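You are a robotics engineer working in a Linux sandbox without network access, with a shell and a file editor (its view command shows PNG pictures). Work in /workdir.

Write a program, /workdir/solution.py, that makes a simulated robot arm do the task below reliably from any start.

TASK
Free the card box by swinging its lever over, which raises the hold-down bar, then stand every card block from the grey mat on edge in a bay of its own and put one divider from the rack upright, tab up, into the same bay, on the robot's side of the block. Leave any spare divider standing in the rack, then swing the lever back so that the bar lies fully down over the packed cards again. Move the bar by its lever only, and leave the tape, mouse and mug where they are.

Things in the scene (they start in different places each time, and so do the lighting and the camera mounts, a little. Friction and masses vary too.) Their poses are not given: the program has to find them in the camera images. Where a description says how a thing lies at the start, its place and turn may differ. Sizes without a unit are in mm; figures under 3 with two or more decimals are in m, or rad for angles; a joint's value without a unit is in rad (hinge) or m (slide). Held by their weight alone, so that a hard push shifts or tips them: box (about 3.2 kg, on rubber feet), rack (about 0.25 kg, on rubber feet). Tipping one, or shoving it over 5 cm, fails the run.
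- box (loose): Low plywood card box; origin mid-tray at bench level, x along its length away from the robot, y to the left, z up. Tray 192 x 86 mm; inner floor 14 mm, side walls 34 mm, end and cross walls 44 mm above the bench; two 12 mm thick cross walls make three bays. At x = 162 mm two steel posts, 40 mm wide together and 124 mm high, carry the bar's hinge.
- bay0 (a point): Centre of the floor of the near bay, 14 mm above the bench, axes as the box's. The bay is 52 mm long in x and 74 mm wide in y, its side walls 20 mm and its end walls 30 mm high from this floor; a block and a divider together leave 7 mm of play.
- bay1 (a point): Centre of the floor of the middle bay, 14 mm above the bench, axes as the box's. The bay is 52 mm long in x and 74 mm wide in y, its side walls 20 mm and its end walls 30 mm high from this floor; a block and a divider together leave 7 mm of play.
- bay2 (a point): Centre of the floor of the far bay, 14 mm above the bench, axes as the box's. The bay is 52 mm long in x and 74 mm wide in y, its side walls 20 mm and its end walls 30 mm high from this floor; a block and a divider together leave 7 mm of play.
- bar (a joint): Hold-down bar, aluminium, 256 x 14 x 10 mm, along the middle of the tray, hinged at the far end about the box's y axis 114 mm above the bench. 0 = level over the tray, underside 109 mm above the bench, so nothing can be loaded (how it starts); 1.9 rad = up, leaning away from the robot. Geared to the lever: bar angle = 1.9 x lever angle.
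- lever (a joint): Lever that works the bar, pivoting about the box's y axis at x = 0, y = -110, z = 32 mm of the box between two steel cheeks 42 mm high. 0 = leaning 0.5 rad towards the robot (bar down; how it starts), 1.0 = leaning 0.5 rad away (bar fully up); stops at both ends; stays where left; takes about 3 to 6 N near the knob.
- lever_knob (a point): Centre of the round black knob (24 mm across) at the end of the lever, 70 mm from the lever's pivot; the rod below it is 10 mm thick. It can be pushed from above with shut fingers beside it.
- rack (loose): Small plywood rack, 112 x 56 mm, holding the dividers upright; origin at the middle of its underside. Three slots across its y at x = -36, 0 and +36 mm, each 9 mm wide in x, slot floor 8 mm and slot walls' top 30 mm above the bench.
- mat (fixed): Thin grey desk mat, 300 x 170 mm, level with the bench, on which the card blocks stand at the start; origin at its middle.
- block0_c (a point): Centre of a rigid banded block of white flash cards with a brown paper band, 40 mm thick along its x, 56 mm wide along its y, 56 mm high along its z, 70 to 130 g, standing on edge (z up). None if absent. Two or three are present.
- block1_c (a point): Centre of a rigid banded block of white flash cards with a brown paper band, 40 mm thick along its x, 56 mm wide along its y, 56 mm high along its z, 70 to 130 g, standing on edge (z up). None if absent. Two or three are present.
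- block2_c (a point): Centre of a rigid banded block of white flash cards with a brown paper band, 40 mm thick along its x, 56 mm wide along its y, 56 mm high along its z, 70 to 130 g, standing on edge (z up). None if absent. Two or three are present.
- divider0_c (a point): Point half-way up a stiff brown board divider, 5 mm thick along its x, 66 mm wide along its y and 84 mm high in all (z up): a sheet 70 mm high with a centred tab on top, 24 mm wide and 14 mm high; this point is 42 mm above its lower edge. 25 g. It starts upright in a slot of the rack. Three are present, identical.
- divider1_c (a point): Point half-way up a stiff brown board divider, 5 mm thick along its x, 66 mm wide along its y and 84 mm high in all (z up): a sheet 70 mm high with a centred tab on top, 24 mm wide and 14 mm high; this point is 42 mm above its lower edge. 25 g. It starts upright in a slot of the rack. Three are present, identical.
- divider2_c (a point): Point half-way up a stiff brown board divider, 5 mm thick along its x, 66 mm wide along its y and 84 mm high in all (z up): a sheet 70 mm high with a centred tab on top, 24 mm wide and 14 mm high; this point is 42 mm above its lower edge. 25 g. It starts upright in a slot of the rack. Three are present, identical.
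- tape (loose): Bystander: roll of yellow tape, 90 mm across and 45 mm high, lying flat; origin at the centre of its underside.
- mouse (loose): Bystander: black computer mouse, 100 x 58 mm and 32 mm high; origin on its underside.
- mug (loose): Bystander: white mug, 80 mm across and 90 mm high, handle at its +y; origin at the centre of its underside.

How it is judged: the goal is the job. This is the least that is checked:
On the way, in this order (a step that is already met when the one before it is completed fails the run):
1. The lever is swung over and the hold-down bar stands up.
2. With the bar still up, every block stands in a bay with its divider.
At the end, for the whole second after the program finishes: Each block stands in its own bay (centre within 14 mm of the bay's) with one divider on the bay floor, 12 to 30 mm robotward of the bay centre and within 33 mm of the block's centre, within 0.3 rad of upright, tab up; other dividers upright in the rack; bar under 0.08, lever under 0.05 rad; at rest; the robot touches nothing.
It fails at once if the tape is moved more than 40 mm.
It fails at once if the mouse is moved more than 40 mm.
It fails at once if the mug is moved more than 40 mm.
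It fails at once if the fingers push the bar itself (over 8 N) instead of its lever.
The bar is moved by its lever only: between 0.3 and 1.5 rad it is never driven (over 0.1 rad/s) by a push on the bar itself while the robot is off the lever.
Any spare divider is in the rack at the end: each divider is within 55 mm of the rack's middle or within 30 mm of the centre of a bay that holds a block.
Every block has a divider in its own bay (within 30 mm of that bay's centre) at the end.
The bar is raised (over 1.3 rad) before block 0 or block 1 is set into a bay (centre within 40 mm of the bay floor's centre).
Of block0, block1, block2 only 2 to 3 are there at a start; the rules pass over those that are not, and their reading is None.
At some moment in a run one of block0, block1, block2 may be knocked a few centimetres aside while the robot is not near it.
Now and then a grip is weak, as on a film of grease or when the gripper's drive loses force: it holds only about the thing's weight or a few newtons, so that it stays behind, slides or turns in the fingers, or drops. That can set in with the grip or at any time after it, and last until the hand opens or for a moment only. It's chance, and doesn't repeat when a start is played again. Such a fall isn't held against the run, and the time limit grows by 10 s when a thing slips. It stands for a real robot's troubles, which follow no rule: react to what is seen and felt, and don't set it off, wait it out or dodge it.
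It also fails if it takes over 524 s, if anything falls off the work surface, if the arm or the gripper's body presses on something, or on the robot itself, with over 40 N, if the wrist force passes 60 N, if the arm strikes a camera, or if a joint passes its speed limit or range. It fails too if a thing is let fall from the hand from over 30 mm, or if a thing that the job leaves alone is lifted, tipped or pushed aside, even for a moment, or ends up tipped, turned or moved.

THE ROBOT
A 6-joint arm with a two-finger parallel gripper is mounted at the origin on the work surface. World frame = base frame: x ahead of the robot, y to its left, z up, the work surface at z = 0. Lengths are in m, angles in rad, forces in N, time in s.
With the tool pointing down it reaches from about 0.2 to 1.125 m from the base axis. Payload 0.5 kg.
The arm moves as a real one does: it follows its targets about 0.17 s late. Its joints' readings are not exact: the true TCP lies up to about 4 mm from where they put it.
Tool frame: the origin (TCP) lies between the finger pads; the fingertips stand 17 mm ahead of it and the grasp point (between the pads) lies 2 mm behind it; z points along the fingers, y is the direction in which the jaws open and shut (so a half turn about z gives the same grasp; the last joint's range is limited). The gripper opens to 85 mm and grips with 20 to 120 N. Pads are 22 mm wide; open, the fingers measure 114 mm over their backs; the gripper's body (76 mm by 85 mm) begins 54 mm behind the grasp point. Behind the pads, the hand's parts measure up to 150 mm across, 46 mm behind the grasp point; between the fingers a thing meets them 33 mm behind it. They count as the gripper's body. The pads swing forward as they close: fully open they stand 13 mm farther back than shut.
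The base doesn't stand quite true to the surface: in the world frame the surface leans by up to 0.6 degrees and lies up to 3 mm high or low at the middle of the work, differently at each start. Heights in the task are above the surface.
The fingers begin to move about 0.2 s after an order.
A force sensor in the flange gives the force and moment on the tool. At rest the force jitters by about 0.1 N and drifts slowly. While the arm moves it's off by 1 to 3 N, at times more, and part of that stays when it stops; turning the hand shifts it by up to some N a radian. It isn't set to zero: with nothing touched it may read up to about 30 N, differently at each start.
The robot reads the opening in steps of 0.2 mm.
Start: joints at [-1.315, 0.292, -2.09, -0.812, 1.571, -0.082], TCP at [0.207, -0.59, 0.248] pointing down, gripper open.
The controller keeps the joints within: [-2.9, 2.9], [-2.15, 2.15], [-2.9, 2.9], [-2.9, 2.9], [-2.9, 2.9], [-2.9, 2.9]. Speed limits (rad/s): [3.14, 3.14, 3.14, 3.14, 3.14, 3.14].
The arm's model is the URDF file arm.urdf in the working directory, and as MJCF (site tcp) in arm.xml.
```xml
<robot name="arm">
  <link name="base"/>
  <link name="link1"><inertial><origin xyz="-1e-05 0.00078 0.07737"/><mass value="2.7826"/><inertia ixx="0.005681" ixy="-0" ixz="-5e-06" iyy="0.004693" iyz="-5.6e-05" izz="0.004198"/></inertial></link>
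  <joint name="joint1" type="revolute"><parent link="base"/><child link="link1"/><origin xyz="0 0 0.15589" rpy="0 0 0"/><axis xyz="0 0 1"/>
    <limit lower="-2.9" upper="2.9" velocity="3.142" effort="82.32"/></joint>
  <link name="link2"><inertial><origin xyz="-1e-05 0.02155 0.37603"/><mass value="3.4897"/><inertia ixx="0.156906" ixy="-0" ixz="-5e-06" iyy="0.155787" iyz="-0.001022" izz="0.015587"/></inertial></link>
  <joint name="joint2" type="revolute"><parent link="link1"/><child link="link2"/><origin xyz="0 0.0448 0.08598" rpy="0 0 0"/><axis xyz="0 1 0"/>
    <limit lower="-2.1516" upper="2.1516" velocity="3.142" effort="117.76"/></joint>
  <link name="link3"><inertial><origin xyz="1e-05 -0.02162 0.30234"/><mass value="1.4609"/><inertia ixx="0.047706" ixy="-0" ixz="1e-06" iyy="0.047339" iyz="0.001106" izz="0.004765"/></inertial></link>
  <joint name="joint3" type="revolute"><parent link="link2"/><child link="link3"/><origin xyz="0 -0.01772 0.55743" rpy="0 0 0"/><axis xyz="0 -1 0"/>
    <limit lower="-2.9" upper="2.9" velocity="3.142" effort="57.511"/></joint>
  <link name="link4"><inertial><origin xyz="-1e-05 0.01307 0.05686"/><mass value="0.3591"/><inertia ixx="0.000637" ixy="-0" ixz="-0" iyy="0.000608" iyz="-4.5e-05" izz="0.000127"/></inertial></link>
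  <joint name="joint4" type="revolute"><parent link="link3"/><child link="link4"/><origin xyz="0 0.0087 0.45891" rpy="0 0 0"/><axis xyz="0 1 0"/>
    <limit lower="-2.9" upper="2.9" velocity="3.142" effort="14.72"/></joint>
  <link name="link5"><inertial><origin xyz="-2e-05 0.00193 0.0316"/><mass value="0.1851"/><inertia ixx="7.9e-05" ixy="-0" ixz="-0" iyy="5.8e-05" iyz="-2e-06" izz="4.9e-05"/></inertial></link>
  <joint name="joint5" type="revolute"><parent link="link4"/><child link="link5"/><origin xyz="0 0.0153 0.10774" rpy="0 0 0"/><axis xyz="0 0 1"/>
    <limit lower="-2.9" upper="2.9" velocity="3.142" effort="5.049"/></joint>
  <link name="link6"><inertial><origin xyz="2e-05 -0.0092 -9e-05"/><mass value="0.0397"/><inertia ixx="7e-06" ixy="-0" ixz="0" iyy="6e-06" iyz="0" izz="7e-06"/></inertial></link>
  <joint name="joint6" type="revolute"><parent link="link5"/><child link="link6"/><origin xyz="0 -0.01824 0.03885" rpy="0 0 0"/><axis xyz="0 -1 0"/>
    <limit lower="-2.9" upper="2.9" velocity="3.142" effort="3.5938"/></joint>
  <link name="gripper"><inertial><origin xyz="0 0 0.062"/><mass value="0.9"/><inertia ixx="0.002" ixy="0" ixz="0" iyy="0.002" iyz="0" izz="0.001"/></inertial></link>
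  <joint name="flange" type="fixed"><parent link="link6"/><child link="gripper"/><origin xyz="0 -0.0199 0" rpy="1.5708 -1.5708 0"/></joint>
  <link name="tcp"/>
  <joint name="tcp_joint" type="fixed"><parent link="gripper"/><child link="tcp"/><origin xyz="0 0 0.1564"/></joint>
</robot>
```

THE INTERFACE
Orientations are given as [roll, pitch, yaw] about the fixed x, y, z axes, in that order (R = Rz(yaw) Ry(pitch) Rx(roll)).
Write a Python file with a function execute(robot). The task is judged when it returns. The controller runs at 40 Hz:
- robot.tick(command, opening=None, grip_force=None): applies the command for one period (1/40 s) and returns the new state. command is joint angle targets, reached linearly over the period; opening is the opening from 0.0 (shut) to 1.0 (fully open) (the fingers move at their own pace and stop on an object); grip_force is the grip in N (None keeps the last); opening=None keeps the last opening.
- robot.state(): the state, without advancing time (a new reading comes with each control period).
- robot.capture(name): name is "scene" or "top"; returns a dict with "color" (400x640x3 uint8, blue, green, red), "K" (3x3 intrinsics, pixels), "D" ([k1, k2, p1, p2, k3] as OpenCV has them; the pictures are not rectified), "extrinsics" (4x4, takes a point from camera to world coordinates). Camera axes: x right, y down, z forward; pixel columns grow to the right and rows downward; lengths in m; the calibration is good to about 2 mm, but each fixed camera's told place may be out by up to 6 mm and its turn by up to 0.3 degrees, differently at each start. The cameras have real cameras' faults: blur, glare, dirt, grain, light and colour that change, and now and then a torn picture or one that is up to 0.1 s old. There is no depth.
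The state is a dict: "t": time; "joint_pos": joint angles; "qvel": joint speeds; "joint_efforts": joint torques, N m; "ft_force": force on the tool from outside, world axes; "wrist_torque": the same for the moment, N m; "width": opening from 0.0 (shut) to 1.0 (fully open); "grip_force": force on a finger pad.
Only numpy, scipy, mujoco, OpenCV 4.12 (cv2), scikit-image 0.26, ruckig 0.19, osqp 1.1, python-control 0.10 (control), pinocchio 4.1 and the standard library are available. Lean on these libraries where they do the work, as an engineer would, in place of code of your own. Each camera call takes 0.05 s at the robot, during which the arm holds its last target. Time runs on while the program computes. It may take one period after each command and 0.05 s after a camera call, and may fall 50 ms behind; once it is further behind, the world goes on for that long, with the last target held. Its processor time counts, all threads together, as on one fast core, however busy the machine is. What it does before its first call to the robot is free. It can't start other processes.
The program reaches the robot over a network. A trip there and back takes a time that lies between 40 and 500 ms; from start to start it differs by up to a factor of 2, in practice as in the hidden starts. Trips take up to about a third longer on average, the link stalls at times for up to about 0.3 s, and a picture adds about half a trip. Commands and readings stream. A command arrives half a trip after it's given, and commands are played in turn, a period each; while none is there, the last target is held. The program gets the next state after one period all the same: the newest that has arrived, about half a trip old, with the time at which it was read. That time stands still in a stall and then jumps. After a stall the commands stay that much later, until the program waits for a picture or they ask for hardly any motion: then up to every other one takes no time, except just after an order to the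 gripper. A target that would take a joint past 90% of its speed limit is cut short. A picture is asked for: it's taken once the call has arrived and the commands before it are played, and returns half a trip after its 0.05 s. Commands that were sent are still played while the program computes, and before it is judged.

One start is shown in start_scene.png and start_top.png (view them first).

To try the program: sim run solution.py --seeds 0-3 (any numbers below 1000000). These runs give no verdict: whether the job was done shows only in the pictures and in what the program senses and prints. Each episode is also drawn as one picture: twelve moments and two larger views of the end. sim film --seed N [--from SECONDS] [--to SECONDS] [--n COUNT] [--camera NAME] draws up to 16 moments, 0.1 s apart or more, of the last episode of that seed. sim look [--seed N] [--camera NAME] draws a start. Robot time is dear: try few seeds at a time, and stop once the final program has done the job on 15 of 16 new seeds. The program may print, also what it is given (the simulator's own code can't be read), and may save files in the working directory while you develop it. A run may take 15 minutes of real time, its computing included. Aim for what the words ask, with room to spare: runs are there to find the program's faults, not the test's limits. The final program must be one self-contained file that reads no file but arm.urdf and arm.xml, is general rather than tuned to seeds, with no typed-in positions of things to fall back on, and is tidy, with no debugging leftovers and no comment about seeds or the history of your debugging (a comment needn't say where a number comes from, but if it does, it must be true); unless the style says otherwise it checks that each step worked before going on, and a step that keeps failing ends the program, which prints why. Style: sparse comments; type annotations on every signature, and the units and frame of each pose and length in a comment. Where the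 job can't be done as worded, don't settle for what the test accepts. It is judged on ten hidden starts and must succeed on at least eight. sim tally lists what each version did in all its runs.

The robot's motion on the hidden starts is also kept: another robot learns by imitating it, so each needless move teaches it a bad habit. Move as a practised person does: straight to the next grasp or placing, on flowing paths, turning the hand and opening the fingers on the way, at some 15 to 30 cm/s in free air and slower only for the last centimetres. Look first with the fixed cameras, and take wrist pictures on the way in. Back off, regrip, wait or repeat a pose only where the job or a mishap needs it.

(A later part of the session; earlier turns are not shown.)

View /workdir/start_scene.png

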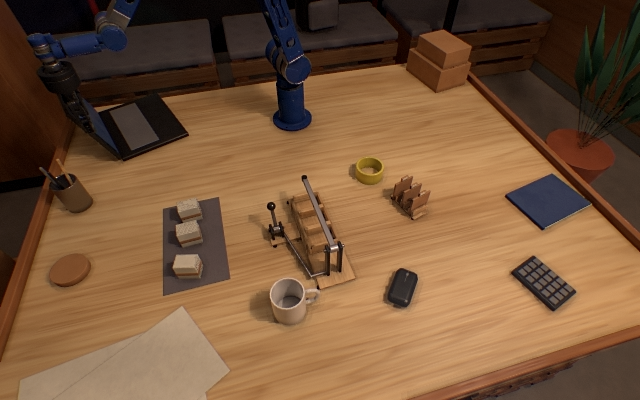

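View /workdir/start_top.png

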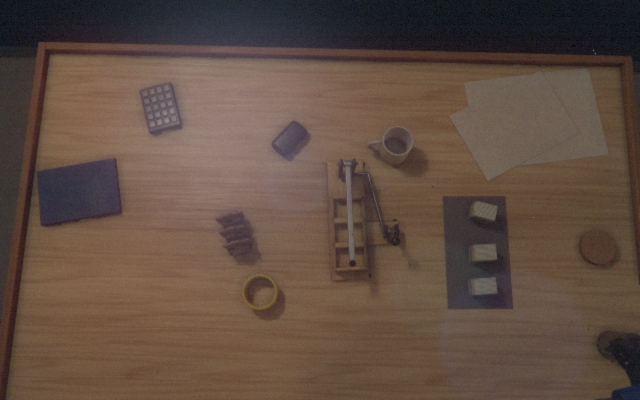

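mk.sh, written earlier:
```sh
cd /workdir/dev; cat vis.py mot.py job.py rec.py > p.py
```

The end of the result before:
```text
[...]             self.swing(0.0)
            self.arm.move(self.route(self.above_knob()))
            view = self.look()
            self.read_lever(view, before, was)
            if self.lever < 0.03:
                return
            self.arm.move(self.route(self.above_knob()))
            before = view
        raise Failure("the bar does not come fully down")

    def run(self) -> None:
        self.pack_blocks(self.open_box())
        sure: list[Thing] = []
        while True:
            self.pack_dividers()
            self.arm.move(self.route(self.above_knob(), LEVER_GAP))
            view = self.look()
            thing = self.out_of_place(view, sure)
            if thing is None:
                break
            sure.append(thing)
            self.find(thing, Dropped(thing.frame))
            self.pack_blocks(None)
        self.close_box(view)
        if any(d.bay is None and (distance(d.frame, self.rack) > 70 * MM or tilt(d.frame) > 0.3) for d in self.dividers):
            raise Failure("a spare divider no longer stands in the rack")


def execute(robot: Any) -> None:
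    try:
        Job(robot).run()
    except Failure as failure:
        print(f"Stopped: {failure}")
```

```bash
cd /workdir/dev; sh mk.sh; export OMP_NUM_THREADS=1; python t18.py 299822 e1a287 ac7335; cat t16.py; cat pl.py; ls; ls /workdir | head -80; cd ..; sim tally
```

View /tmp/m.png

```text
from common import *
import os,time; os.chdir('/workdir')
import p
from p import *
np.set_printoptions(precision=1,suppress=True,linewidth=200)
p.log=lambda *a:print('   ',*a)
class R:
    def __init__(s,i): s.d=load(i)
    def state(s): return s.d['state']
    def capture(s,n): return s.d[n][0]
for i in range(16):
    r=R(i); j=p.Job(r); j.lever=1; a=j.arm
    a.joints=a.follow([j.above_knob()]); ts=[]
    for bay in reversed(range(len(j.blocks))):
        b=j.next_block(); t=time.process_time(); pl,tb=j.choose(b,j.box@pose((BAY_X[bay]+.006,0,.042))); ts.append(time.process_time()-t)
        a.joints=a.follow([pl.pick,pl.rest@np.linalg.inv(pl.held)]); b.frame=pl.rest; b.bay=bay
    for bay,d in zip(reversed(range(len(j.blocks))),j.dividers[::-1]):
        t=time.process_time(); pl,tb=j.choose(d,j.box@pose((BAY_X[bay]-.019,0,.056))); ts.append(time.process_time()-t)
        a.joints=a.follow([pl.pick,pl.rest@np.linalg.inv(pl.held)]); d.frame=pl.rest; d.bay=bay
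    print(i,np.array(ts)*1e3,pl.held[:3,3]*1e3)
from common import *
import sys,os
os.chdir('/workdir'); sys.path.insert(0,'dev')
def plot(series,t,path='/tmp/pl.png',W=1900,H=190,marks=()):
    rows=[]
    for name,Y in series:
        im=np.full((H,W,3),255,np.uint8); Y=np.array(Y,float).reshape(len(t),-1); lo,hi=Y.min(),Y.max()+1e-6
        X=((t-t[0])/(t[-1]-t[0])*(W-70)+60)
        for s in range(int(t[0])+1,int(t[-1])+1):
            x=int((s-t[0])/(t[-1]-t[0])*(W-70)+60); cv2.line(im,(x,0),(x,H),(230,230,230)); cv2.putText(im,str(s),(x,H-2),0,.35,(0,0,0))
        for v in np.linspace(lo,hi,5):
            y=int(H-12-(v-lo)/(hi-lo)*(H-24)); cv2.line(im,(60,y),(W,y),(230,230,230)); cv2.putText(im,f'{v:.2f}',(0,y+3),0,.38,(0,0,0))
        for y,c in zip(Y.T,[(0,0,255),(0,160,0),(255,0,0),(0,0,0)]):
            cv2.polylines(im,[np.stack([X,H-12-(y-lo)/(hi-lo)*(H-24)],1).astype(np.int32)],False,c,1,cv2.LINE_AA)
        cv2.putText(im,name,(70,14),0,.5,(0,0,0)); rows.append(im)
    cv2.imwrite(path,np.vstack(rows))
if __name__=='__main__':
    from p import *
    T,C,D=pickle.load(open(f'dev/data/r_{sys.argv[1]}.pkl','rb'))
    class R:
        def state(s): return T[0][2]
    a=Arm(R()); a.bench=D['W']; t0,t1=map(float,sys.argv[2:4])
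    T=[x for x in T if t0<x[2]['t']<t1]; t=np.array([x[2]['t'] for x in T])
    P=np.array([local(D['B'],a.forward(x[2]['joint_pos'])[:3,3]) for x in T])*1e3; Q=np.array([local(D['B'],a.forward(x[0])[:3,3]) for x in T])*1e3
    F=np.array([x[2]['ft_force'] for x in T])@D['B'][:3,:3]; M=np.array([x[2]['wrist_torque'] for x in T])@D['B'][:3,:3]
    plot([('xyz'[i]+' meas(red) cmd',np.c_[P[:,i],Q[:,i]]) for i in range(3)]+[('F',F-F[0]),('M',M-M[0]),('gap',[[x[2]['width']*85,x[1]*85] for x in T]),('grip',[x[2]['grip_force'] for x in T])],t)
al.pkl
box.pkl
common.py
data
ed.py
grab.py
ids.txt
inj.py
job.py
mk.sh
mot.py
p.py
pl.py
probe.py
rack.pkl
rec.py
run.sh
t1.py
t10.py
t11.py
t12.py
t13.py
t14.py
t15.py
t16.py
t17.py
t18.py
t2.py
t3.py
t4.py
t5.py
t6.py
t7.py
t8.py
t9.py
vis.py
x.py
x1.py
arm.urdf
arm.xml
dev
pics
start_scene.png
start_top.png
version 1, dev/grab.py: 2 runs, on seeds 0-1; peak wrist force 0 N, highest fall 0 mm, largest shift of a thing to be left alone 0 mm
version 2, dev/grab.py: 14 runs, on seeds 2-15; peak wrist force 0 N, highest fall 0 mm, largest shift of a thing to be left alone 0 mm
version 3, dev/p.py: 1 runs, on seeds 0; peak wrist force 31 N, highest fall 0 mm, largest shift of a thing to be left alone 0 mm
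version 4, dev/p.py: 2 runs, on seeds 1-2; peak wrist force 58 N, highest fall 0 mm, largest shift of a thing to be left alone 0 mm
version 5, dev/x.py: 1 runs, on seeds 2; peak wrist force 38 N, highest fall 0 mm, largest shift of a thing to be left alone 0 mm
version 6, dev/p.py: 4 runs, on seeds 3-6; peak wrist force 1 N, highest fall 0 mm, largest shift of a thing to be left alone 0 mm
version 7, dev/x.py: 4 runs, on seeds 3-6; peak wrist force 57 N, highest fall 0 mm, largest shift of a thing to be left alone 0 mm
version 8, dev/x.py: 1 runs, on seeds 4; peak wrist force 1 N, highest fall 0 mm, largest shift of a thing to be left alone 0 mm
version 9, dev/p.py: 4 runs, on seeds 7-10; peak wrist force 60 N, highest fall 0 mm, largest shift of a thing to be left alone 0 mm
version 10, dev/x.py: 2 runs, on seeds 9-10; peak wrist force 61 N, highest fall 59 mm, largest shift of a thing to be left alone 0 mm
version 11, dev/x.py: 3 runs, on seeds 9-11; peak wrist force 39 N, highest fall 111 mm, largest shift of a thing to be left alone 0 mm
The program as it stands hasn't run.
```

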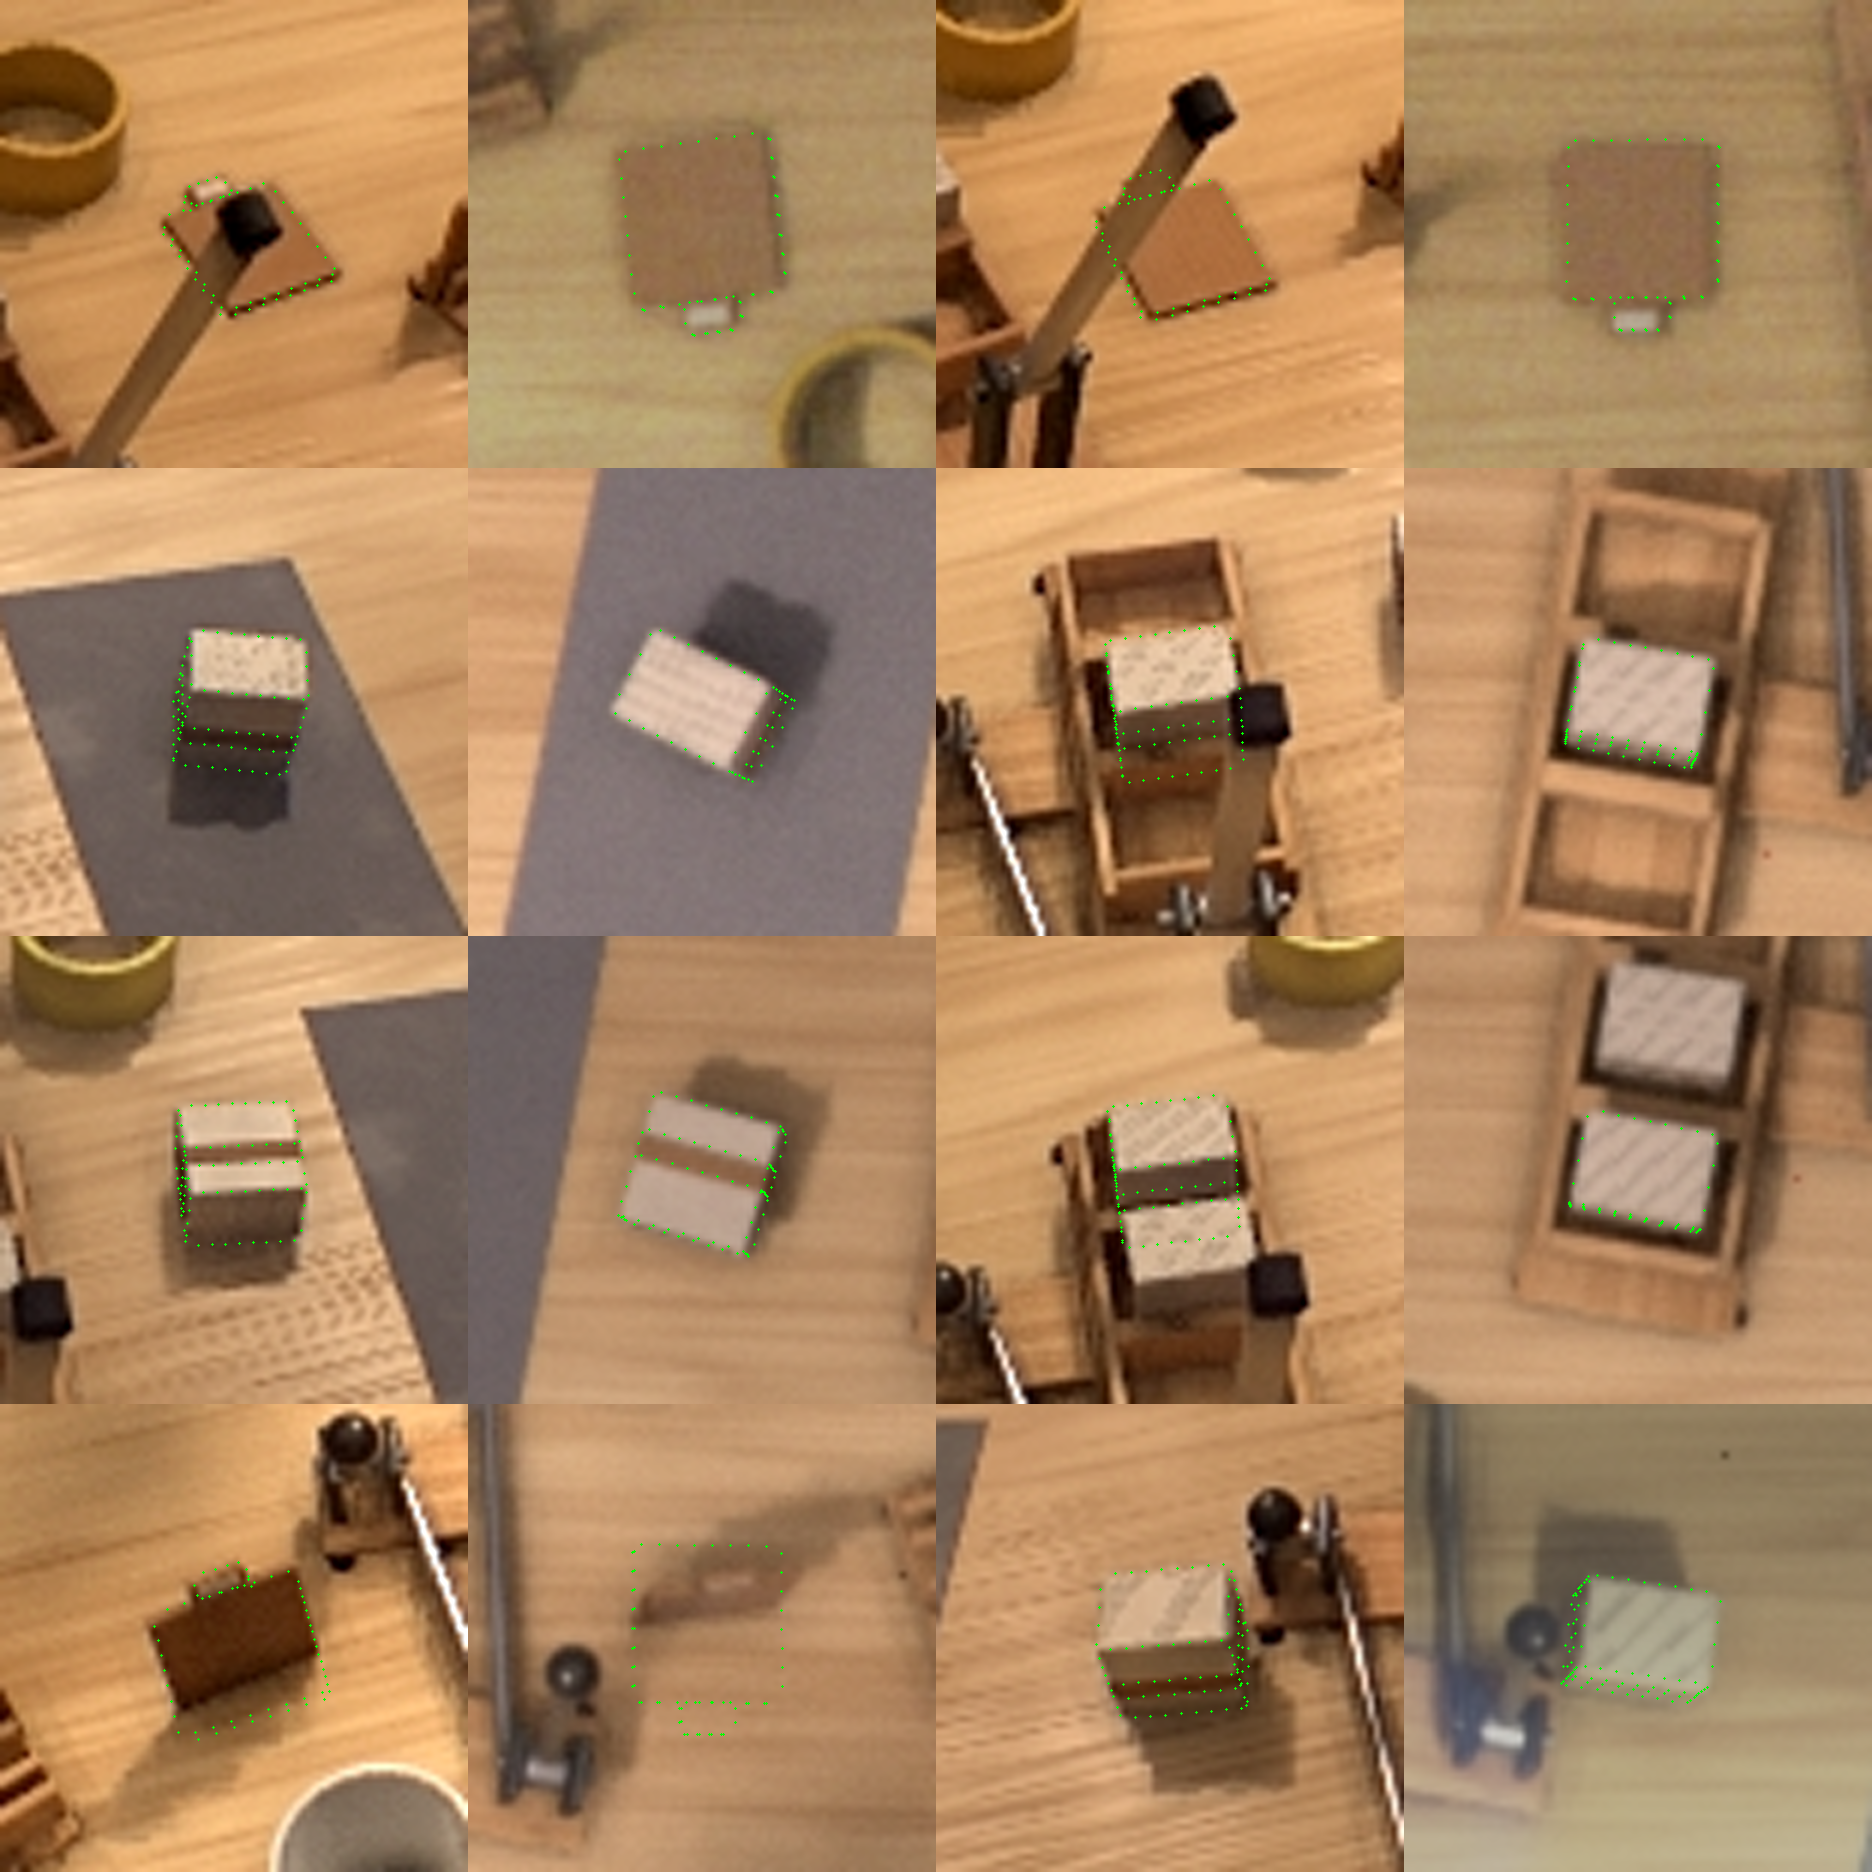

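```bash
cd /workdir/dev; cat common.py; cat > t19.py <<'E'
from pl import *
import p,time
from p import *
np.set_printoptions(precision=1,suppress=True,linewidth=200)
p.log=lambda *a:print('   ',*a)
def job(h,F):
    T,C,D=pickle.load(open(f'dev/data/r_{h}.pkl','rb')); L=D['looks'][F['look']]
    j=Job.__new__(Job)
    class R:
        def state(s): return T[C[F['i']][0]][2]
    j.arm=Arm(R()); j.arm.bench=D['W']; j.arm.log=[Reading(0,j.arm.hand,np.zeros(6),L['gap'],0)]
    j.box=D['B']; j.lever=L['lever']; j.rack=L['rack']; j.bystanders=[Part(f,hf,'drum') for f,hf in L['by']]
    th=[Thing(n,f,b) for n,f,b in L['things']]; j.blocks=[t for t in th if t.is_block]; j.dividers=[t for t in th if not t.is_block]
    j.first={n:View(C[k][2],D['cams'][k]) for k,n in enumerate(CAMERAS)}; j.card_grey=F['card']; j.wall_offset=0; j.exit=[]
    cs=[C[F['i']+k][2] for k in (0,1)]
    return j,th[F['k']],[View(c,D['cams'][k]) for k,c in enumerate(cs)],cs
if __name__=='__main__':
  ims=[]
  for h in sys.argv[2:]:
    T,C,D=pickle.load(open(f'dev/data/r_{h}.pkl','rb'))
    for F in D.get('finds',[]):
        j,t,views,cs=job(h,F)
        if t.name[0] not in sys.argv[1]: continue
        print(h,t.name); t0=time.process_time()
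        t.frame=j.relocate(t,Dropped(F['frame'],F['vel']),views); print('  t',round(time.process_time()-t0,1),local(j.box,t.frame[:3,3])*1e3,t.frame[2,:3]*100)
        for c,v in zip(cs,views): ims.append(crop(c,v,[(t.looks,t.frame)],t.frame[:3,3],39,6))
        if j.stowed_in(t) is None:
            t.bay=None
            bay=max(b.bay for b in j.blocks if b.bay not in [d.bay for d in j.dividers]) if not t.is_block else max(b for b in range(len(j.blocks)) if b not in [o.bay for o in j.blocks])
            t0=time.process_time()
            try: j.choose(t,j.box@pose((BAY_X[bay]+(.006 if t.is_block else -.019),0,.014+t.half[2])))
            except Failure as e: print('   ',e)
            print('  tplan',round(time.process_time()-t0,1),'bay',bay)
  sheet(ims[:16],4)
E
export OMP_NUM_THREADS=1; python t19.py d 299822 e1a287 ac7335
```

View /tmp/m.png

```text
import pickle, numpy as np, cv2
IDS=['a3eff1','d3c90a']+[l.split()[1] for l in open('/workdir/dev/ids.txt') if 'id ' in l]
def load(i): return pickle.load(open(f'/workdir/dev/data/g_{IDS[i]}.pkl','rb'))
def proj(c,P):
    T=np.array(c['extrinsics']); K=np.array(c['K']); k1,k2,p1,p2,k3=c['D']
    q=(P-T[:3,3])@T[:3,:3]; x=q[...,0]/q[...,2]; y=q[...,1]/q[...,2]; r=x*x+y*y
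    f=1+r*(k1+r*(k2+r*k3))
    return np.stack([K[0,0]*(x*f+2*p1*x*y+p2*(r+2*x*x))+K[0,2],K[1,1]*(y*f+p1*(r+2*y*y)+2*p2*x*y)+K[1,2]],-1)
def crop(shot,view,items,centre,half=30,zoom=7,draw=True,blockers=()):
    from vis import outline,placed
    u,v=np.rint(view.project(np.asarray(centre))).astype(int)
    im=np.pad(shot['color'],((200,200),(200,200),(0,0)))[v-half+200:v+half+200,u-half+200:u+half+200]
    im=np.clip(im*(130/max(im.mean(),1)),0,255).astype(np.uint8)
    im=cv2.resize(im,None,fx=zoom,fy=zoom,interpolation=cv2.INTER_CUBIC)
    if draw:
      for parts,fr in items:
        P,_=outline(placed(parts,fr),view.eye,blockers)
        for p in view.project(P).reshape(-1,2)[::2]:
            cv2.circle(im,tuple(int(a) for a in (p-[u-half,v-half]+.5)*zoom),1,(0,255,0),-1)
    return im
def sheet(ims,n,path='/tmp/m.png'):
    ims=list(ims)+[ims[0]*0]*(-len(ims)%n)
    cv2.imwrite(path,np.vstack([np.hstack(ims[i:i+n]) for i in range(0,len(ims),n)]))
299822 divider
    find divider [22.0, 21.2, 19.9, 19.8, 18.6, 23.1, 20.3, 19.5, 18.6, 23.1, 20.5, 19.5, 19.0, 20.6, 19.5, 18.8, 22.9, 20.4, 19.2, 18.6, 23.0, 18.6, 22.9, 20.4, 19.1, 1.1] 0.55 56 [-17.3 193.1   2.1] [-100.   -5.   -2.]
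  t 4.0 [-17.2 192.7   2.5] [-100.   -0.   -0.]
    PLAN False False True 0.0 0.0 0.078 [-6.9 -0.  18. ]
  tplan 0.4 bay 0
299822 divider
    find divider [18.4, 18.3, 18.3, 18.2, 18.2, 19.3, 15.6, 13.0, 14.5, 19.0, 15.5, 13.1, 14.4, 17.9, 13.6, 11.7, 12.7, 18.0, 15.5, 11.7, 12.7, 18.2, 15.5, 13.1, 14.2, 1.5] 0.54 49 [ 48.8 144.1   6.8] [-100.   -3.   -1.]
  t 3.1 [ 48.8 144.1   6.8] [-99.9  -3.1  -1.3]
    the fingers have no room to take the divider where it lies
  tplan 0.0 bay 0
e1a287 divider
    find divider [8.5, 7.9, 7.1, 6.2, 5.8, 11.1, 0.0, 9.8, 0.0, 0.0, 5.4, 0.0, 5.6, 10.0, 0.0, 0.0, 0.0, 9.9, 6.6, 11.0, 5.3, 0.0, 7.1, 0.0, 0.0, 5.4] 0.4 61 [  71.9 -174.     8.1] [-100.   -5.   -8.]
  t 4.3 [  71.9 -174.     8.1] [-99.6  -4.6  -8.3]
    the fingers have no room to take the divider where it lies
  tplan 0.1 bay 1
ac7335 divider
    find divider [11.0, 10.7, 10.1, 9.3, 9.2, 12.3, 7.0, 13.0, 9.8, 0.0, 9.6, 7.0, 12.0, 16.2, 11.2, 11.3, 11.0, 9.1, 0.0, 15.4, 11.3, 23.7, 11.5, 19.3, 12.9, 7.1] 0.59 61 [-100.   259.9   24.2] [-96.   8. -29.]
  t 4.3 [-100.   259.9   24.2] [-95.5   7.6 -28.6]
    PLAN False False False 0.3 0.0 0.078 [-0.6 -0.  18. ]
  tplan 0.1 bay 2
ac7335 divider
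    find divider [14.8, 14.4, 13.8, 12.8, 12.7, 15.3, 8.4, 10.9, 9.8, 14.7, 8.8, 13.1, 9.8, 14.8, 9.2, 13.0, 9.7, 14.5, 8.6, 11.9, 10.1, 14.8, 9.1, 12.0, 9.7, 1.8] 0.45 61 [-14.7 285.2   9. ] [-99.   8. -14.]
  t 3.0 [-14.7 285.2   9. ] [-98.7   7.6 -13.9]
    the fingers have no room to take the divider where it lies
  tplan 0.0 bay 2
```

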